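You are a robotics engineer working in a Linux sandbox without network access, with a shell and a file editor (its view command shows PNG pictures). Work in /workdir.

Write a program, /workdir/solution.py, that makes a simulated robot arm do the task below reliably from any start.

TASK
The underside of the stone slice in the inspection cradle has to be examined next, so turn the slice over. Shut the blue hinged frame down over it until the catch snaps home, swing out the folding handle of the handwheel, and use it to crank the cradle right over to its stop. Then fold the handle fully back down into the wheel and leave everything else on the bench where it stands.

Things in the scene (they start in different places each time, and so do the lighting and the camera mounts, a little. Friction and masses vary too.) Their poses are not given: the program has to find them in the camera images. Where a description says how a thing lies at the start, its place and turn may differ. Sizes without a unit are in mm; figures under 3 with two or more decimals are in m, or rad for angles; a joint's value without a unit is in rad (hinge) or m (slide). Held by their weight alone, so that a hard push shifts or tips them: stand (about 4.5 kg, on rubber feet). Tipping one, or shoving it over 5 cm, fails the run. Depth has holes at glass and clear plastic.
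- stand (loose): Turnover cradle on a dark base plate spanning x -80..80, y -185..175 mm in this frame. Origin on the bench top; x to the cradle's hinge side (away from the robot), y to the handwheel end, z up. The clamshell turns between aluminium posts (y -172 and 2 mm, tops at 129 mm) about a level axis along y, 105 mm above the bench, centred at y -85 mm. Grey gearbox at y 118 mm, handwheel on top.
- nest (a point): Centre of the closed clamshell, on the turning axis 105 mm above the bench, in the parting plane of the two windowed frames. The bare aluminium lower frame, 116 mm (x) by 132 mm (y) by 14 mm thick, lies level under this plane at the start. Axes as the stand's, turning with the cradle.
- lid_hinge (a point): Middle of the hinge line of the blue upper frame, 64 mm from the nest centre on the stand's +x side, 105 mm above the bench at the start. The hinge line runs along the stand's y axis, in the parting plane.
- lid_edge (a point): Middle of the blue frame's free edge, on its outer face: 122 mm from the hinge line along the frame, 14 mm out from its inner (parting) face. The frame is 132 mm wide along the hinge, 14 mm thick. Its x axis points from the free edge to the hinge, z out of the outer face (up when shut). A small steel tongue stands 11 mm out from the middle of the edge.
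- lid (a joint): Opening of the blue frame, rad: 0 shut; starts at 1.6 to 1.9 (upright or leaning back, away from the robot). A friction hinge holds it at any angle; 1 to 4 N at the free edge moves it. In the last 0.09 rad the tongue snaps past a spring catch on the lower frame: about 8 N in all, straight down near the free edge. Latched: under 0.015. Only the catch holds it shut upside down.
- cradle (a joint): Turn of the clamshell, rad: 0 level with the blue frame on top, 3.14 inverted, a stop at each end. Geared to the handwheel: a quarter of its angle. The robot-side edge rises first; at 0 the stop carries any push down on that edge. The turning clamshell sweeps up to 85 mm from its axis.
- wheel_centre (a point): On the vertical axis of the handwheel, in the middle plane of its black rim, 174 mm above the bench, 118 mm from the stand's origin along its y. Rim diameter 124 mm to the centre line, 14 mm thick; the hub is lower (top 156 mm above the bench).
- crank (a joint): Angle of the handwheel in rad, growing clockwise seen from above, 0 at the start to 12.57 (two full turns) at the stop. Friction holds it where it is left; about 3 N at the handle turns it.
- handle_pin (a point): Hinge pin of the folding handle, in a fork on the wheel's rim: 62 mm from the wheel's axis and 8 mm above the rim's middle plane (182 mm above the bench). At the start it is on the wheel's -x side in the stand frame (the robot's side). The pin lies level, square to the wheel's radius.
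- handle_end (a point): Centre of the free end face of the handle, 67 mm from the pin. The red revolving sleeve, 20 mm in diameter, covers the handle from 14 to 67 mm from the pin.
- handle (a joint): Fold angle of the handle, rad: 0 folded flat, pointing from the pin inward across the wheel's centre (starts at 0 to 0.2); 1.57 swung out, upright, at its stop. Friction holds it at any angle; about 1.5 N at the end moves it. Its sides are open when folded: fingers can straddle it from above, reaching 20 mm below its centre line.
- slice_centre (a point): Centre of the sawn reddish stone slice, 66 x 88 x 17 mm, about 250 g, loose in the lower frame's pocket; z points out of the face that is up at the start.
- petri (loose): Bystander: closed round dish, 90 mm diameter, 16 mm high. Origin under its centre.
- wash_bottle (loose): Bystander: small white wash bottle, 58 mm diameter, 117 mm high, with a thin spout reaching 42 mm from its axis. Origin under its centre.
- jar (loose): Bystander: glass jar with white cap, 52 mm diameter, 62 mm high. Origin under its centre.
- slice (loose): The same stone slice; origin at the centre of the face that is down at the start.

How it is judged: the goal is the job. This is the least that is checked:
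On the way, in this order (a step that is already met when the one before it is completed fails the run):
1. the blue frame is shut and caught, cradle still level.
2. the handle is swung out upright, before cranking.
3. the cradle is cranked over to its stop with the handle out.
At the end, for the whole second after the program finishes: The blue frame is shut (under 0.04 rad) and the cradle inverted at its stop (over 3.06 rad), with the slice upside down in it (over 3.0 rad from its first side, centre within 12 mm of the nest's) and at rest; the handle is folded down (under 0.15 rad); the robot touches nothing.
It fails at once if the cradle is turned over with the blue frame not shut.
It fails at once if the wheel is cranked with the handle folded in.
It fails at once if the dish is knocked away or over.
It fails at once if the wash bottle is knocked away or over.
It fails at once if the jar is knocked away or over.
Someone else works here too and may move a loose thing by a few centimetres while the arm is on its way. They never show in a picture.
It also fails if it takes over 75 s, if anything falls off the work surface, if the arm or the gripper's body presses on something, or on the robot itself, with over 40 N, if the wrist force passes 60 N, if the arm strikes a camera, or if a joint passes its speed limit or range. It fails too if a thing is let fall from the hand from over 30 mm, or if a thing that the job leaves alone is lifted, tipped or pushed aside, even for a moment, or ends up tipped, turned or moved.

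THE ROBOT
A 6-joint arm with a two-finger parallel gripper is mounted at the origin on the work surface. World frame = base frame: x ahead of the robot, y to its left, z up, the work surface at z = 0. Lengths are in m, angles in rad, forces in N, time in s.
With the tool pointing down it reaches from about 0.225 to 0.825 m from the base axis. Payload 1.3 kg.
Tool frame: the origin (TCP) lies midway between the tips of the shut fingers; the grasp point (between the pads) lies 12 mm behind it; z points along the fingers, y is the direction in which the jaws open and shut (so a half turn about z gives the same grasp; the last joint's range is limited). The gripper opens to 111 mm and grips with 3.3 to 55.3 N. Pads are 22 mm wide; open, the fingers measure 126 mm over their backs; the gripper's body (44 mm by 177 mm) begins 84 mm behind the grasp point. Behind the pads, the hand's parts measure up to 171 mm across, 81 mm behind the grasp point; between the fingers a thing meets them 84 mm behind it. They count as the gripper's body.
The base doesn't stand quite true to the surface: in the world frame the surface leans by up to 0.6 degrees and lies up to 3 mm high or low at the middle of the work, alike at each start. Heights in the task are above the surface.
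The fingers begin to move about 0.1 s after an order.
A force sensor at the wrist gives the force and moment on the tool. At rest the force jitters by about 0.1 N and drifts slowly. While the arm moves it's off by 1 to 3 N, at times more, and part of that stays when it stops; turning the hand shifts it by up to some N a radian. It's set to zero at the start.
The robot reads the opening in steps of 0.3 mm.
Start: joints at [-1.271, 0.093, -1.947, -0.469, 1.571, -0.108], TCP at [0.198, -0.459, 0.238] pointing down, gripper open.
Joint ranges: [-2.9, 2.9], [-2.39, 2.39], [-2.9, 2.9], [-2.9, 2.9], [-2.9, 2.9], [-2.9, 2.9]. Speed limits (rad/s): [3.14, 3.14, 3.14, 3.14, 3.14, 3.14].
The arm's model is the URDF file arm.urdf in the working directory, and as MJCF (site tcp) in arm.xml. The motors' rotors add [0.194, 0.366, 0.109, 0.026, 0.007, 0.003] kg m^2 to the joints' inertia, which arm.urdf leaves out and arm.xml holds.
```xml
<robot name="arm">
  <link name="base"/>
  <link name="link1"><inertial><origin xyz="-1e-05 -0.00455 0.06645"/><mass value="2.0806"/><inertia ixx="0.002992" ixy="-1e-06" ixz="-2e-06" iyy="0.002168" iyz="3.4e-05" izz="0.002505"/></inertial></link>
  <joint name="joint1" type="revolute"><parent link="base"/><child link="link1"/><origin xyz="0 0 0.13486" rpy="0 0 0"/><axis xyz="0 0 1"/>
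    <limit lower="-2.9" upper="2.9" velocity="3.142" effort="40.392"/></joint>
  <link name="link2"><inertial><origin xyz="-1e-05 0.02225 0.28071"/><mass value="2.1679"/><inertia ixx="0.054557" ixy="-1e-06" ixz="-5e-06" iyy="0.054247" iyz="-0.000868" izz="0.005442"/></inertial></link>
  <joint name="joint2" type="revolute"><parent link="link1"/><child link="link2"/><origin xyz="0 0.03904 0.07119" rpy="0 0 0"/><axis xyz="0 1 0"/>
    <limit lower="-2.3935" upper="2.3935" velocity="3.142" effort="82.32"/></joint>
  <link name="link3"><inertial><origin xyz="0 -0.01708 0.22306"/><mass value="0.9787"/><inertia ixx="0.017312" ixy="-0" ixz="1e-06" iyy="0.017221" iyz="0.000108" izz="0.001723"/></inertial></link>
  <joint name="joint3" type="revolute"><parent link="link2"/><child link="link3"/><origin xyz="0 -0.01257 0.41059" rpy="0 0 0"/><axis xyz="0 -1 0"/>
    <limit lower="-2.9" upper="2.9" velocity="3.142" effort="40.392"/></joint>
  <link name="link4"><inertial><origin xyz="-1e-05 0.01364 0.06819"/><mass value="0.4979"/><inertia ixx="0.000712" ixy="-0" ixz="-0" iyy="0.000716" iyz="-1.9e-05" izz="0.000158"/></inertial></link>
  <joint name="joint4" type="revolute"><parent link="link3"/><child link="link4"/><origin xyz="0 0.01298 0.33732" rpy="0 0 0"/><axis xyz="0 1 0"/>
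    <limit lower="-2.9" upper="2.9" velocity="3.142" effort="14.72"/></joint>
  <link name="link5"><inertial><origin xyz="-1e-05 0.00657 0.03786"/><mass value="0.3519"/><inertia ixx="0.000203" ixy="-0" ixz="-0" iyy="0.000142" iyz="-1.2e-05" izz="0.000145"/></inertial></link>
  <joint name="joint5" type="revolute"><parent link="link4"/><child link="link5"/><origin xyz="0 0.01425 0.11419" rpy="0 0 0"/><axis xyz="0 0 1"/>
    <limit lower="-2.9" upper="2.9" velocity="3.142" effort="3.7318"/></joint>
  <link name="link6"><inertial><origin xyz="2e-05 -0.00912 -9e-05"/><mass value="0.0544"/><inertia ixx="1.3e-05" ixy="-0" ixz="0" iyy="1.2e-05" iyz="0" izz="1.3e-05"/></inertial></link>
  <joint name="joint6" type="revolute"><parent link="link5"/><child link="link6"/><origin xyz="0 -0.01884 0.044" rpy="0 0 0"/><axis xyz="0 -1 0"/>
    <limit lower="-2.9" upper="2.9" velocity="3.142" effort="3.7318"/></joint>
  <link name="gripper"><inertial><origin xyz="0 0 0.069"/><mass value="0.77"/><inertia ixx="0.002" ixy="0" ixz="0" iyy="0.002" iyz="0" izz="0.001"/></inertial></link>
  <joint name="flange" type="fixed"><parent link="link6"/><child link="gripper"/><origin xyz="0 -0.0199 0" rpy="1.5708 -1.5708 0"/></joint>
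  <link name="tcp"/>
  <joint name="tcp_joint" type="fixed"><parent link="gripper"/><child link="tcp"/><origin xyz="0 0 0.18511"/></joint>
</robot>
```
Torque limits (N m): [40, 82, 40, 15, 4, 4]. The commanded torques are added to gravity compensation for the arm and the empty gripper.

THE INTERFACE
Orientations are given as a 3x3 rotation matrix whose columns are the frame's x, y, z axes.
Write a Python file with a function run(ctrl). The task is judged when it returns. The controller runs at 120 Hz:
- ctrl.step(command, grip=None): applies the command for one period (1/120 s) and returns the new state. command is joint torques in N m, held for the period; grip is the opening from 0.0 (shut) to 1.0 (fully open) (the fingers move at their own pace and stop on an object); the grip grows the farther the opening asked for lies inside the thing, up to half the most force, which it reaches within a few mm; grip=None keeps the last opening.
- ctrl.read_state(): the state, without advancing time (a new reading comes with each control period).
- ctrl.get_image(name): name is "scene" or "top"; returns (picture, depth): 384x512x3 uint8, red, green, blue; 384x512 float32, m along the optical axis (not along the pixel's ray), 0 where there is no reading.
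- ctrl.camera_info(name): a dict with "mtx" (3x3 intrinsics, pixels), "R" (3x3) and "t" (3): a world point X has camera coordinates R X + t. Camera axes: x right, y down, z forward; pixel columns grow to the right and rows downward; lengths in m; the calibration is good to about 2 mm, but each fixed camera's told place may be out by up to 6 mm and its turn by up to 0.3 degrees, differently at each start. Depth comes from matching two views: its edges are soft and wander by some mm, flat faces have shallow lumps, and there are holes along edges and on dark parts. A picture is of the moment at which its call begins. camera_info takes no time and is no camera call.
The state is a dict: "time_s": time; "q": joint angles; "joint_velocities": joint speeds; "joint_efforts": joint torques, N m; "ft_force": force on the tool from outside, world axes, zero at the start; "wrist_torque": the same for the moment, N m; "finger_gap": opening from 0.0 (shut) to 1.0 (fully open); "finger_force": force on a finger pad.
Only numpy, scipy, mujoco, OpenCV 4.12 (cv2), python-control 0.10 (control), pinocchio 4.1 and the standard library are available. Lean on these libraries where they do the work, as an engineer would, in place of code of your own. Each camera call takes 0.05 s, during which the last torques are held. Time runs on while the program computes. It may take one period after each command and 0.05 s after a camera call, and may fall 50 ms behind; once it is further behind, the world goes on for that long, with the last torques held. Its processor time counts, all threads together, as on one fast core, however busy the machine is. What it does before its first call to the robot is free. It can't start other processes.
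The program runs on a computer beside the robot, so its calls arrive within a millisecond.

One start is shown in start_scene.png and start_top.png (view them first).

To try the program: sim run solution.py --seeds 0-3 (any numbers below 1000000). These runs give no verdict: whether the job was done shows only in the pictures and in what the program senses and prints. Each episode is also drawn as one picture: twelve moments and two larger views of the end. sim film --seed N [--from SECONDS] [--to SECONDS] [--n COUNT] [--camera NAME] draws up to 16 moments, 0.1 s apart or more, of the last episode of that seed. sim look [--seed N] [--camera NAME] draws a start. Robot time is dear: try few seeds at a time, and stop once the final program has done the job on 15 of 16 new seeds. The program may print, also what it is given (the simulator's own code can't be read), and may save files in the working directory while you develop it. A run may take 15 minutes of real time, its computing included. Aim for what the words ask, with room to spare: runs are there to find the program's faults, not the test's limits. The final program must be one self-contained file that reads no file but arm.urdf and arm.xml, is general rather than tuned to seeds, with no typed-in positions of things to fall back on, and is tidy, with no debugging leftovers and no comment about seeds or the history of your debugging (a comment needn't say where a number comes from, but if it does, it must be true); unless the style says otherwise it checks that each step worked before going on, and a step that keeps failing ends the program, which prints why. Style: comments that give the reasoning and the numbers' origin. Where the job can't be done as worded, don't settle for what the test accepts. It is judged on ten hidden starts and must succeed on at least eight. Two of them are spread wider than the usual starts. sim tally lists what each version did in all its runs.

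View /workdir/start_scene.png

View /workdir/start_top.png

```bash
cd /workdir; ls -la; cat arm.xml; sim --help; nproc
```

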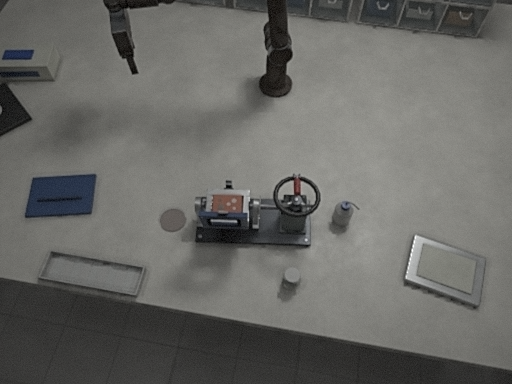

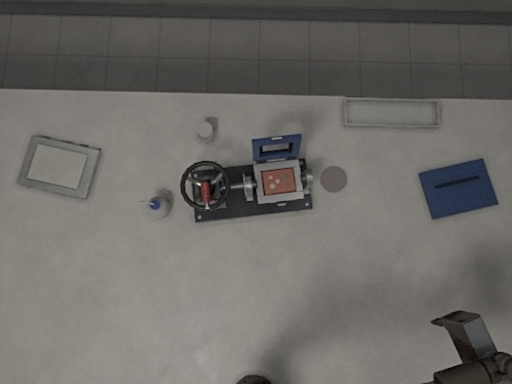

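```text
total 500
drwxr-xr-x  3 agent agent   4096 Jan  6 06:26 .
drwxr-xr-x 23 root  root    4096 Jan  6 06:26 ..
-rw-r--r--  1 agent agent   3042 Jan  1  1970 arm.urdf
-rw-r--r--  1 agent agent   2086 Jan  1  1970 arm.xml
drwxr-xr-x  2 agent agent   4096 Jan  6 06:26 pics
-rw-r--r--  1 agent agent 258771 Jan  1  1970 start_scene.png
-rw-r--r--  1 agent agent 225429 Jan  1  1970 start_top.png
<mujoco model="arm">
  <compiler angle="radian" eulerseq="XYZ"/>
  <worldbody>
    <body name="link1" pos="0 0 0.13486" euler="0 0 0">
      <joint name="joint1" axis="0 0 1" range="-2.9 2.9" armature="0.194"/>
      <inertial pos="-1e-05 -0.00455 0.06645" mass="2.0806" fullinertia="0.002992 0.002168 0.002505 -1e-06 -2e-06 3.4e-05"/>
      <body name="link2" pos="0 0.03904 0.07119" euler="0 0 0">
        <joint name="joint2" axis="0 1 0" range="-2.3935 2.3935" armature="0.366"/>
        <inertial pos="-1e-05 0.02225 0.28071" mass="2.1679" fullinertia="0.054557 0.054247 0.005442 -1e-06 -5e-06 -0.000868"/>
        <body name="link3" pos="0 -0.01257 0.41059" euler="0 0 0">
          <joint name="joint3" axis="0 -1 0" range="-2.9 2.9" armature="0.109"/>
          <inertial pos="0 -0.01708 0.22306" mass="0.9787" fullinertia="0.017312 0.017221 0.001723 -0 1e-06 0.000108"/>
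          <body name="link4" pos="0 0.01298 0.33732" euler="0 0 0">
            <joint name="joint4" axis="0 1 0" range="-2.9 2.9" armature="0.0262"/>
            <inertial pos="-1e-05 0.01364 0.06819" mass="0.4979" fullinertia="0.000712 0.000716 0.000158 -0 -0 -1.9e-05"/>
            <body name="link5" pos="0 0.01425 0.11419" euler="0 0 0">
              <joint name="joint5" axis="0 0 1" range="-2.9 2.9" armature="0.00687"/>
              <inertial pos="-1e-05 0.00657 0.03786" mass="0.3519" fullinertia="0.000203 0.000142 0.000145 -0 -0 -1.2e-05"/>
              <body name="link6" pos="0 -0.01884 0.044" euler="0 0 0">
                <joint name="joint6" axis="0 -1 0" range="-2.9 2.9" armature="0.00334"/>
                <inertial pos="2e-05 -0.00912 -9e-05" mass="0.0544" fullinertia="1.3e-05 1.2e-05 1.3e-05 -0 0 0"/>
                <body name="gripper" pos="0 -0.0199 0" euler="1.5708 -1.5708 0">
                  <inertial pos="0 0 0.069" mass="0.77" diaginertia="0.002 0.002 0.001"/>
                  <site name="tcp" pos="0 0 0.18511"/>
                </body>
              </body>
            </body>
          </body>
        </body>
      </body>
    </body>
  </worldbody>
</mujoco>usage: sim [-h] {run,look,film,tally} ...

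positional arguments:
  {run,look,film,tally}

options:
  -h, --help            show this help message and exit
4
```

```bash
cd /workdir; sim run --help; sim look --help; sim film --help; sim tally --help; ls pics; python -c "import matplotlib; print(matplotlib.__version__)"; python -V; python -c "import mujoco;print(mujoco.__version__)"; sim look --seed 1; sim look --seed 2 --camera top
```

```text
usage: sim run [-h] [--seeds SEEDS] [--film] program

positional arguments:
  program

options:
  -h, --help     show this help message and exit
  --seeds SEEDS
  --film
usage: sim look [-h] [--seed SEED] [--camera CAMERA]

options:
  -h, --help       show this help message and exit
  --seed SEED
  --camera CAMERA
usage: sim film [-h] [--seed SEED] [--from START] [--to STOP] [--n N]
                [--camera CAMERA]

options:
  -h, --help       show this help message and exit
  --seed SEED
  --from START
  --to STOP
  --n N
  --camera CAMERA
usage: sim tally [-h] [program]

positional arguments:
  program

options:
  -h, --help  show this help message and exit
3.11.2
Python 3.13.15
3.10.0
picture: /workdir/pics/look_1.png
picture: /workdir/pics/look_2.png
```

```bash
cd /workdir; mkdir -p data dev; cat > dev/cap.py <<'E'
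import numpy as np, os, glob, pickle
def run(ctrl):
    s=ctrl.read_state(); print(s)
    out={}
    for n in ("top","scene"):
        out[n]=dict(info=ctrl.camera_info(n),f=[ctrl.get_image(n) for _ in range(4)])
    print(ctrl.read_state())
    k=len(glob.glob('/workdir/data/cap*.pkl'))
    pickle.dump(out,open(f'/workdir/data/cap{k}.pkl','wb'))
    print(k,out['top']['info'],out['scene']['info'])
E
sim run dev/cap.py --seeds 0-5; ls data pics
```

View /workdir/pics/look_1.png

```text
seed 0: ran (1.7 s)
  peaks (forces smoothed over 0.04 s; joint_speed as a share of its limit): {'wrist_N': 3.04, 'joint_speed': 0.1}
  printed:
    {'time_s': 0.0, 'q': array([-1.27093714,  0.10496072, -1.95529589, -0.45780051,  1.57334593,
           -0.10766117]), 'joint_velocities': array([ 7.34327319e-04, -4.18227991e-04, -1.51814474e-03, -5.75512721e-04,
           -1.22766254e-03, -4.70402597e-05]), 'joint_efforts': array([ 3.99386228e-03, -1.06988633e+01,  8.06402350e+00, -1.82596291e+00,
           -4.49741321e-04,  2.26934424e-03]), 'ft_force': array([0., 0., 0.]), 'wrist_torque': array([-8.05472434e-05, -1.13332545e-03,  6.85560350e-04]), 'finger_force': 0.0, 'finger_gap': 0.9992980561555076}
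    {'time_s': 0.4, 'q': array([-1.27079843,  0.1035748 , -1.95342767, -0.46031506,  1.57278109,
           -0.10760626]), 'joint_velocities': array([-0.00014749, -0.0006673 , -0.00072403,  0.00014641,  0.00055083,
            0.00069593]), 'joint_efforts': array([ 9.81479414e-04, -1.07284457e+01,  8.88981384e+00, -2.12097927e+00,
           -7.32571714e-03,  1.85365048e-03]), 'ft_force': array([-0.08233737, -0.69655551,  3.3076085 ]), 'wrist_torque': array([-0.0739598 , -0.04203645,  0.00748896]), 'finger_force': 0.0, 'finger_gap': 0.9992980561555076}
    2 {'mtx': array([[419.60451615,   0.        , 254.992767  ],
           [  0.        , 419.60451615, 184.20634311],
           [  0.        ,   0.        ,   1.        ]]), 'R': array([[-0.02571768, -0.99965632,  0.00508309],
           [-0.97731204,  0.02407283, -0.2104321 ],
           [ 0.21023742, -0.01037959, -0.97759526]]), 't': array([0.02183476, 0.62597169, 1.15731703])} {'mtx': array([[440.10023639,   0.        , 254.23099375],
           [  0.        , 440.10023639, 197.1472412 ],
           [  0.        ,   0.        ,   1.        ]]), 'R': array([[-0.15901249,  0.98727465, -0.00194774],
           [ 0.85785979,  0.13719165, -0.4952323 ],
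           [-0.48866308, -0.08041901, -0.86875841]]), 't': array([ 0.07083731, -0.44323864,  1.71571   ])}
seed 1: ran (1.7 s)
  peaks (forces smoothed over 0.04 s; joint_speed as a share of its limit): {'wrist_N': 3.04, 'joint_speed': 0.1}
  printed:
    {'time_s': 0.0, 'q': array([-1.27090336,  0.10499168, -1.955343  , -0.45783414,  1.57335548,
           -0.10757182]), 'joint_velocities': array([-2.77420297e-04,  2.94983516e-04, -1.30235642e-03, -2.74876381e-05,
            1.58771527e-03,  1.22955289e-03]), 'joint_efforts': array([ 5.24029769e-03, -1.07064004e+01,  8.06686830e+00, -1.82510931e+00,
            5.90181616e-03,  5.32277012e-03]), 'ft_force': array([0., 0., 0.]), 'wrist_torque': array([0.01313589, 0.00875675, 0.00494975]), 'finger_force': 0.0, 'finger_gap': 0.9992980561555076}
    {'time_s': 0.4, 'q': array([-1.27083697,  0.1035572 , -1.95339569, -0.46026802,  1.57275205,
           -0.10758798]), 'joint_velocities': array([-0.00026243, -0.00071186, -0.00246826,  0.00079509, -0.00079474,
           -0.00099691]), 'joint_efforts': array([-7.47995773e-03, -1.07404414e+01,  8.88997500e+00, -2.11698102e+00,
           -6.41875919e-04, -3.81266051e-03]), 'ft_force': array([ 0.56955834, -0.64438282,  3.2650774 ]), 'wrist_torque': array([-6.79512739e-02, -1.49686198e-02,  2.41237696e-05]), 'finger_force': 0.0, 'finger_gap': 0.9992980561555076}
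    0 {'mtx': array([[419.60451615,   0.        , 254.992767  ],
           [  0.        , 419.60451615, 184.20634311],
           [  0.        ,   0.        ,   1.        ]]), 'R': array([[-0.04023765, -0.99918747, -0.00230915],
           [-0.97510704,  0.03977205, -0.21813859],
           [ 0.21805319, -0.00652572, -0.97591507]]), 't': array([0.04658067, 0.62157502, 1.17654829])} {'mtx': array([[440.10023639,   0.        , 254.23099375],
           [  0.        , 440.10023639, 197.1472412 ],
           [  0.        ,   0.        ,   1.        ]]), 'R': array([[-0.112905  ,  0.99360424, -0.00175164],
           [ 0.8589735 ,  0.09672028, -0.50280187],
           [-0.49941665, -0.05827346, -0.86439992]]), 't': array([ 0.03489071, -0.44941765,  1.68773029])}
seed 2: ran (1.7 s)
  peaks (forces smoothed over 0.04 s; joint_speed as a share of its limit): {'wrist_N': 3.04, 'joint_speed': 0.1}
  printed:
    {'time_s': 0.0, 'q': array([-1.27085789,  0.10499284, -1.95532128, -0.45780366,  1.57331872,
           -0.10754472]), 'joint_velocities': array([-0.00045987, -0.00061848,  0.0008774 ,  0.00056128,  0.00087879,
           -0.00112284]), 'joint_efforts': array([ 4.01451078e-03, -1.07114670e+01,  8.06379888e+00, -1.82607749e+00,
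            7.18067553e-05, -4.17013674e-03]), 'ft_force': array([0., 0., 0.]), 'wrist_torque': array([-0.00020165,  0.00190836,  0.00143908]), 'finger_force': 0.0, 'finger_gap': 0.9992980561555076}
    {'time_s': 0.4, 'q': array([-1.27082445,  0.10356394, -1.95334455, -0.46024249,  1.57282332,
           -0.1076147 ]), 'joint_velocities': array([ 7.90724769e-04,  9.32589429e-04, -5.21985995e-04,  2.45234397e-04,
            9.47646214e-04,  7.65718488e-05]), 'joint_efforts': array([-2.58442505e-03, -1.07331188e+01,  8.89071837e+00, -2.11258021e+00,
           -3.37522211e-03,  1.29311107e-02]), 'ft_force': array([ 0.25073739, -0.88263741,  2.88972702]), 'wrist_torque': array([-0.06960039, -0.00389219, -0.0123044 ]), 'finger_force': 0.0, 'finger_gap': 0.9992980561555076}
    3 {'mtx': array([[419.60451615,   0.        , 254.992767  ],
           [  0.        , 419.60451615, 184.20634311],
           [  0.        ,   0.        ,   1.        ]]), 'R': array([[-0.1058813 , -0.99433543,  0.0092846 ],
           [-0.97117498,  0.10140075, -0.21572447],
           [ 0.21356102, -0.03185816, -0.97641013]]), 't': array([0.07267861, 0.62575945, 1.18272254])} {'mtx': array([[440.10023639,   0.        , 254.23099375],
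           [  0.        , 440.10023639, 197.1472412 ],
           [  0.        ,   0.        ,   1.        ]]), 'R': array([[-0.16070734,  0.98684411, -0.01765925],
           [ 0.8557074 ,  0.13039078, -0.5007625 ],
           [-0.49187192, -0.09558736, -0.86540457]]), 't': array([ 0.08983944, -0.45715587,  1.71516763])}
seed 3: ran (1.7 s)
  peaks (forces smoothed over 0.04 s; joint_speed as a share of its limit): {'wrist_N': 3.04, 'joint_speed': 0.1}
  printed:
    {'time_s': 0.0, 'q': array([-1.27089066,  0.10498676, -1.95535502, -0.4578075 ,  1.57340094,
           -0.10758962]), 'joint_velocities': array([-0.00070082,  0.00076808,  0.00010713,  0.00085252, -0.00029676,
           -0.00077926]), 'joint_efforts': array([-7.96222713e-04, -1.07199794e+01,  8.06250397e+00, -1.81962901e+00,
            2.78414111e-03, -8.54057874e-04]), 'ft_force': array([0., 0., 0.]), 'wrist_torque': array([-0.01034115,  0.00161971,  0.00788332]), 'finger_force': 0.0, 'finger_gap': 0.9992980561555076}
    {'time_s': 0.4, 'q': array([-1.27083124,  0.10356245, -1.95341845, -0.46023213,  1.57280441,
           -0.10758364]), 'joint_velocities': array([-3.92464727e-04,  2.84879191e-04,  9.56265567e-04,  1.16210415e-03,
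            4.73746376e-05,  2.00170005e-04]), 'joint_efforts': array([ 2.11485848e-03, -1.07346164e+01,  8.88830776e+00, -2.11486701e+00,
            1.44520778e-04, -5.88768297e-04]), 'ft_force': array([ 0.11025484, -0.92172477,  2.56869275]), 'wrist_torque': array([-0.06969924, -0.02067334, -0.00156948]), 'finger_force': 0.0, 'finger_gap': 0.9992980561555076}
    1 {'mtx': array([[419.60451615,   0.        , 254.992767  ],
           [  0.        , 419.60451615, 184.20634311],
           [  0.        ,   0.        ,   1.        ]]), 'R': array([[ 0.02306538, -0.99973297,  0.0014029 ],
           [-0.98269506, -0.02293022, -0.18380592],
           [ 0.18378901,  0.00286093, -0.98296155]]), 't': array([0.01921565, 0.60718787, 1.19908129])} {'mtx': array([[440.10023639,   0.        , 254.23099375],
           [  0.        , 440.10023639, 197.1472412 ],
           [  0.        ,   0.        ,   1.        ]]), 'R': array([[-0.14938106,  0.98869641, -0.01283418],
           [ 0.85803042,  0.12316644, -0.4986119 ],
           [-0.49139505, -0.08549529, -0.86673033]]), 't': array([ 0.0845324 , -0.45852409,  1.71437513])}
seed 4: ran (1.7 s)
  peaks (forces smoothed over 0.04 s; joint_speed as a share of its limit): {'wrist_N': 3.04, 'joint_speed': 0.1}
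  printed:
    {'time_s': 0.0, 'q': array([-1.2708954 ,  0.10499311, -1.95533082, -0.45778042,  1.57336252,
           -0.10759192]), 'joint_velocities': array([-0.0001572 ,  0.00038353, -0.00046914, -0.00061966, -0.00068301,
            0.00030098]), 'joint_efforts': array([ 3.01211202e-03, -1.07159267e+01,  8.06247823e+00, -1.82379813e+00,
           -5.06854025e-03, -3.17512358e-03]), 'ft_force': array([0., 0., 0.]), 'wrist_torque': array([ 0.00183444, -0.00343101,  0.01605546]), 'finger_force': 0.0, 'finger_gap': 0.9992980561555076}
    {'time_s': 0.4, 'q': array([-1.27082568,  0.10351092, -1.95337753, -0.46028896,  1.57279112,
           -0.10756727]), 'joint_velocities': array([-0.00086936,  0.0007214 , -0.00020623, -0.00105476,  0.00065787,
            0.00177241]), 'joint_efforts': array([-2.50311390e-03, -1.07197079e+01,  8.89890501e+00, -2.12167391e+00,
            2.41125163e-03,  3.44986510e-03]), 'ft_force': array([ 0.070429  , -0.41182869,  3.23171151]), 'wrist_torque': array([-0.07830458, -0.0253999 , -0.01265042]), 'finger_force': 0.0, 'finger_gap': 0.9992980561555076}
    4 {'mtx': array([[419.60451615,   0.        , 254.992767  ],
           [  0.        , 419.60451615, 184.20634311],
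           [  0.        ,   0.        ,   1.        ]]), 'R': array([[ 0.08795787, -0.99605761,  0.01151779],
           [-0.9717975 , -0.08834381, -0.21864354],
           [ 0.21879908,  0.00803846, -0.97573682]]), 't': array([-0.02947308,  0.62545982,  1.17891071])} {'mtx': array([[440.10023639,   0.        , 254.23099375],
           [  0.        , 440.10023639, 197.1472412 ],
           [  0.        ,   0.        ,   1.        ]]), 'R': array([[-0.13825399,  0.99032228, -0.01215015],
           [ 0.84885429,  0.11216636, -0.51658987],
           [-0.51022762, -0.08173431, -0.85614676]]), 't': array([ 0.04440632, -0.42417128,  1.72445564])}
seed 5: ran (1.7 s)
  peaks (forces smoothed over 0.04 s; joint_speed as a share of its limit): {'wrist_N': 3.04, 'joint_speed': 0.1}
  printed:
    {'time_s': 0.0, 'q': array([-1.27088811,  0.10495729, -1.9553396 , -0.45785902,  1.57336894,
           -0.10763437]), 'joint_velocities': array([ 4.00265980e-04,  1.58116485e-03, -7.66274520e-04, -1.27243670e-03,
            4.43190455e-04, -7.00440603e-05]), 'joint_efforts': array([ 3.58065418e-03, -1.07264613e+01,  8.05672113e+00, -1.82114891e+00,
           -6.61122547e-03,  2.64618067e-03]), 'ft_force': array([0., 0., 0.]), 'wrist_torque': array([-0.01545163, -0.00543451, -0.00131824]), 'finger_force': 0.0, 'finger_gap': 0.9992980561555076}
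    {'time_s': 0.4, 'q': array([-1.27082507,  0.10352465, -1.95336319, -0.46028881,  1.57282975,
           -0.1075705 ]), 'joint_velocities': array([-0.00118479, -0.00032033, -0.00086185, -0.00098376, -0.00067279,
           -0.00116013]), 'joint_efforts': array([-4.51912701e-03, -1.07317814e+01,  8.88555380e+00, -2.11466920e+00,
            3.54859976e-03, -2.97823650e-03]), 'ft_force': array([ 0.4501243 , -0.78323903,  3.2763101 ]), 'wrist_torque': array([-0.07956565, -0.04382764, -0.01736644]), 'finger_force': 0.0, 'finger_gap': 0.9992980561555076}
    5 {'mtx': array([[419.60451615,   0.        , 254.992767  ],
           [  0.        , 419.60451615, 184.20634311],
           [  0.        ,   0.        ,   1.        ]]), 'R': array([[-0.10842768, -0.99409616,  0.00403323],
           [-0.97245099,  0.10522288, -0.20800773],
           [ 0.2063553 , -0.02647591, -0.97811887]]), 't': array([0.07507768, 0.61231118, 1.17353951])} {'mtx': array([[440.10023639,   0.        , 254.23099375],
           [  0.        , 440.10023639, 197.1472412 ],
           [  0.        ,   0.        ,   1.        ]]), 'R': array([[-0.1684044 ,  0.98571534,  0.00228708],
           [ 0.85665299,  0.14750178, -0.49435704],
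           [-0.48763267, -0.08129267, -0.86925594]]), 't': array([ 0.09044797, -0.45477934,  1.70512602])}
6 run
data:
cap0.pkl
cap1.pkl
cap2.pkl
cap3.pkl
cap4.pkl
cap5.pkl

pics:
look_1.png
look_2.png
```

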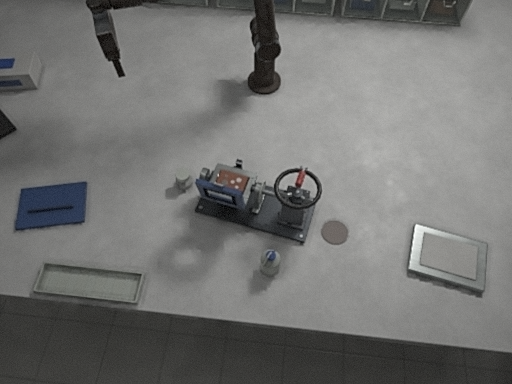

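```bash
cd /workdir; cat > dev/view.py <<'E'
import numpy as np,pickle,cv2,sys
import matplotlib; matplotlib.use('Agg'); import matplotlib.pyplot as plt
def cloud(d,info):
    K,R,t=info['mtx'],info['R'],info['t']
    v,u=np.mgrid[:384,:512]
    P=np.stack([(u-K[0,2])/K[0,0]*d,(v-K[1,2])/K[1,1]*d,d],-1)
    return (P-t)@R
if __name__=='__main__':
  for k in map(int,sys.argv[1:]):
    D=pickle.load(open(f'data/cap{k}.pkl','rb'))
    fig,ax=plt.subplots(2,2,figsize=(18,13))
    for i,n in enumerate(('top','scene')):
        im=np.mean([f[0] for f in D[n]['f']],0); ds=np.array([f[1] for f in D[n]['f']])
        d=ds[0]; X=cloud(d,D[n]['info']); z=np.where(d>0,X[...,2],np.nan)
        info=D[n]['info']; c=info['mtx']@(info['R']@[.53,0,.1]+info['t']); c=c[:2]/c[2]
        ax[i,0].imshow(np.clip(im/170,0,1),interpolation='lanczos'); m=ax[i,1].imshow(z,vmin=-.01,vmax=.24,cmap='turbo')
        for a in ax[i]: a.set_xlim(c[0]-100,c[0]+100); a.set_ylim(c[1]+70,c[1]-70)
        ok=(ds>0).all(0); print(n,np.median(ds.std(0)[ok]))
    plt.tight_layout(); plt.savefig(f'pics/v{k}.png',dpi=90)
E
python dev/view.py 0 2
```

View /workdir/pics/v0.png

View /workdir/pics/v2.png

```text
top 0.002382519
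scene 0.0028240476
top 0.0023336245
scene 0.0029123533
```

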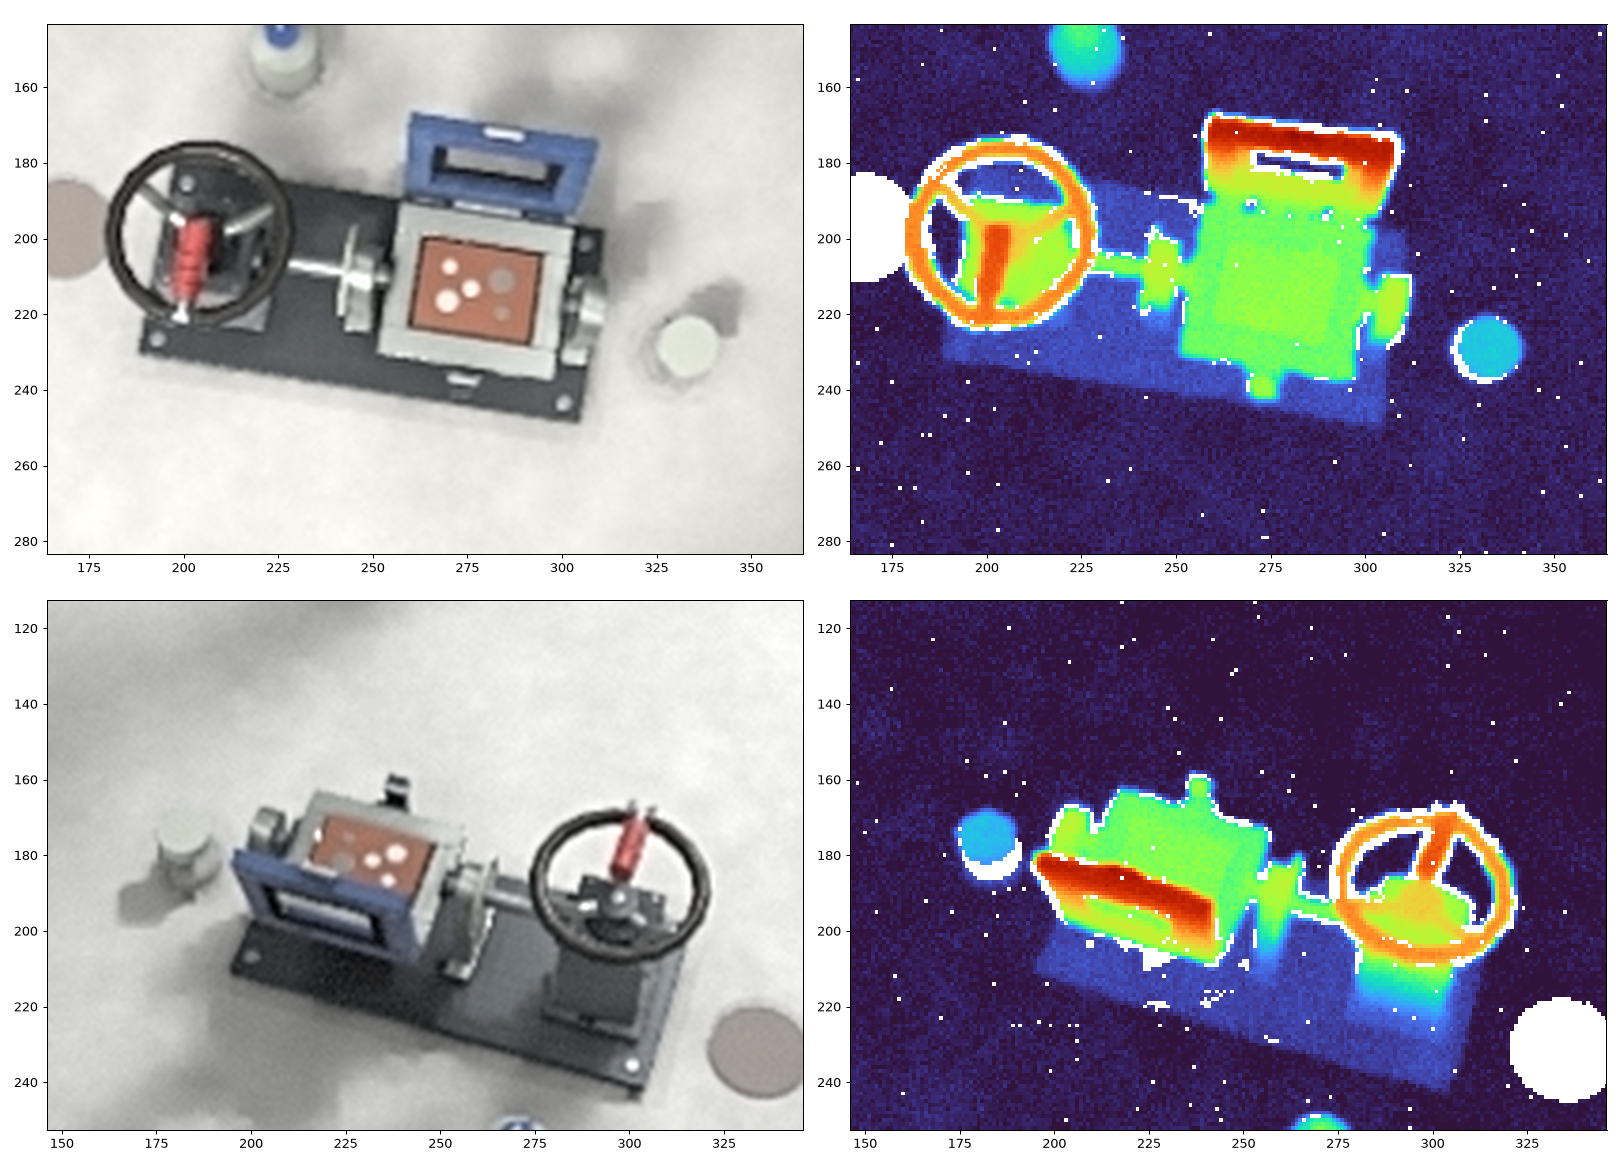

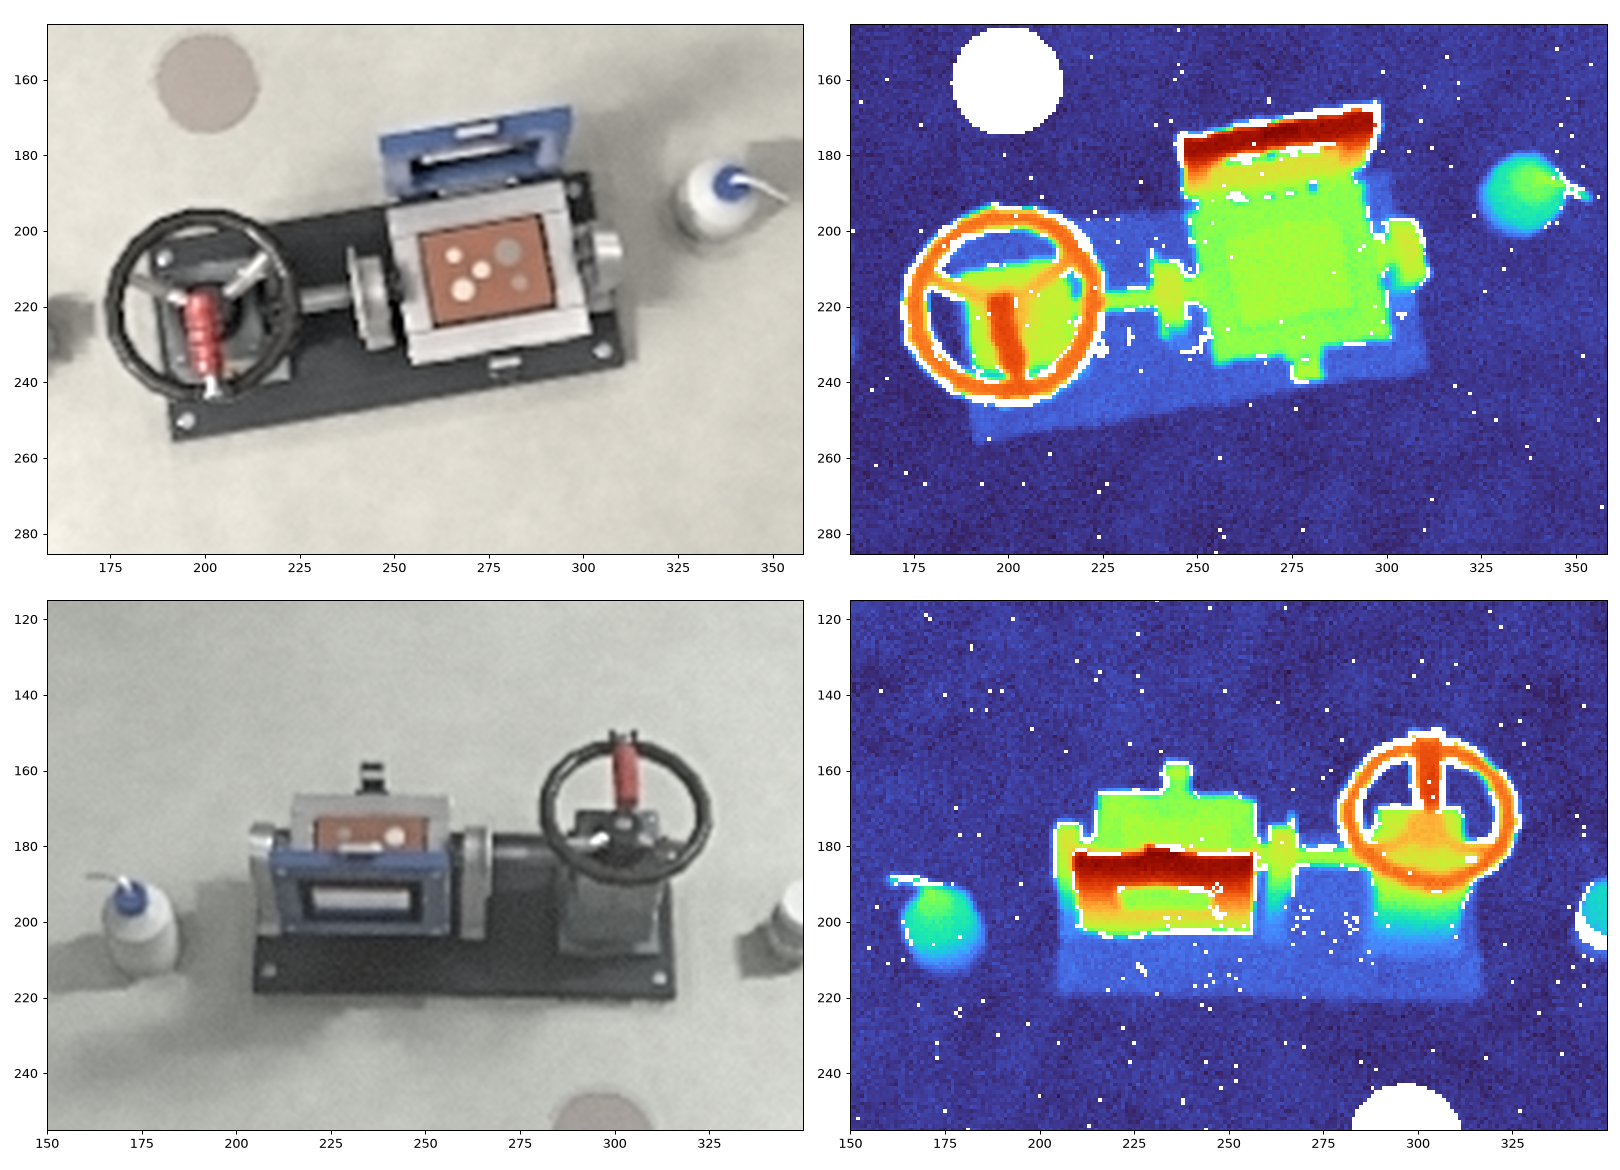

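```bash
cd /workdir; cat > dev/per0.py <<'E'
import numpy as np,pickle,cv2,sys,time
sys.path.insert(0,'dev')
from view import cloud
from scipy.optimize import least_squares
import matplotlib.pyplot as plt
fig,ax=plt.subplots(2,3,figsize=(20,13))
acc={'top':[],'scene':[]}
for k in range(6):
  D=pickle.load(open(f'data/cap{k}.pkl','rb'))
  for n in('top','scene'):
    ds=np.array([f[1] for f in D[n]['f']]); im=np.mean([f[0] for f in D[n]['f']],0)
    ok=(ds>0).all(0); X=cloud(ds.mean(0),D[n]['info'])[ok]; C=im[ok]
    m=(X[:,0]>.15)&(X[:,0]<.8)&(abs(X[:,1])<.45); X=X[m];C=C[m]
    A=np.c_[X[:,0]-.5,X[:,1],np.ones(len(X))]; b=abs(X[:,2])<.025
    for tol in(.01,.005,.004):
        p=np.linalg.lstsq(A[b],X[b,2],rcond=None)[0]; b=abs(X[:,2]-A@p)<tol
    h=X[:,2]-A@p
    red=(C[:,0]>1.3*C[:,1])&(C[:,0]>1.3*C[:,2])&(C[:,0]>50)
    sl=X[red&(h>.1)&(h<.125)&(X[:,0]>.3)][:,:2].mean(0)
    hd=X[red&(h>.17)&(h<.22)&(X[:,0]>.3)][:,:2].mean(0)
    r=X[(h>.168)&(h<.19)&(np.linalg.norm(X[:,:2]-hd,axis=1)<.1)&~red]
    c=least_squares(lambda c:np.linalg.norm(r[:,:2]-c,axis=1)-.062,hd+[.02,0],loss='cauchy',f_scale=.005).x
    d=c-sl; yaw=np.arctan2(-d[0],d[1])
    print(k,n,'plane',np.round(p*1e3,1),'wheel',np.round(c*1e3,1),'slice',np.round(sl*1e3,1),round(np.linalg.norm(d)*1e3,1),round(np.degrees(yaw),2))
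    R=np.array([[np.cos(yaw),-np.sin(yaw)],[np.sin(yaw),np.cos(yaw)]])
    L=np.c_[(X[:,:2]-c)@R+[0,.118],h]; m=(abs(L[:,0])<.14)&(abs(L[:,1])<.22)&(h>.008)
    acc[n].append((L[m],C[m]))
for i,n in enumerate(acc):
    L=np.vstack([a[0] for a in acc[n]])*1e3;C=np.clip(np.vstack([a[1] for a in acc[n]])/190,0,1)
    o=np.argsort(L[:,2]); ax[i,0].scatter(L[o,0],L[o,1],c=L[o,2],s=2,cmap='turbo')
    m=(abs(L[:,1]+85)<60); ax[i,1].scatter(L[m,0],L[m,2],c=C[m],s=2)
    m=(abs(L[:,1]-118)<35); ax[i,2].scatter(L[m,0],L[m,2],c=C[m],s=2)
for a in ax.flat:a.set_aspect('equal');a.grid()
plt.tight_layout();plt.savefig('pics/p.png',dpi=90)
E
python dev/per0.py
```

View /workdir/pics/p.png

```text
0 top plane [ 2.6 -2.4 -5.1] wheel [566.2 161.9] slice [526.6 -38. ] 203.8 -11.22
0 scene plane [ 5.9 -4.3 -8.1] wheel [574.2 154.4] slice [524.9 -41.4] 201.9 -14.12
1 top plane [  3.5 -10.8  -0.1] wheel [521.5  44.4] slice [ 548.4 -156.2] 202.4 7.65
1 scene plane [ 6.4 -8.6 -6.7] wheel [523.   47.4] slice [ 551.8 -154.4] 203.8 8.15
2 top plane [ 4.2 -6.   2.2] wheel [512.2 154.7] slice [540.2 -46.1] 202.7 7.94
2 scene plane [ 0.2 -3.7  3.4] wheel [506.1 155.3] slice [513.4 -47. ] 202.4 2.06
3 top plane [ 7.3 -6.9  2.2] wheel [611.4  51. ] slice [ 532.  -135.2] 202.4 -23.1
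3 scene plane [ 4.5 -1.8 -7.2] wheel [607.3  56.5] slice [ 528.7 -126.1] 198.7 -23.28
4 top plane [ 2.5 -7.7 -8.8] wheel [600.8 216. ] slice [532.7  24.4] 203.4 -19.57
4 scene plane [ 2.1 -6.4  0.5] wheel [602.7 217.3] slice [535.9  69.3] 162.3 -24.29
5 top plane [ 3.8 -6.9 -3.5] wheel [501.  115.5] slice [484.  -88.3] 204.5 -4.76
5 scene plane [ 1.5 -9.4 -0. ] wheel [505.2 112.3] slice [470.2 -92.5] 207.7 -9.69
```

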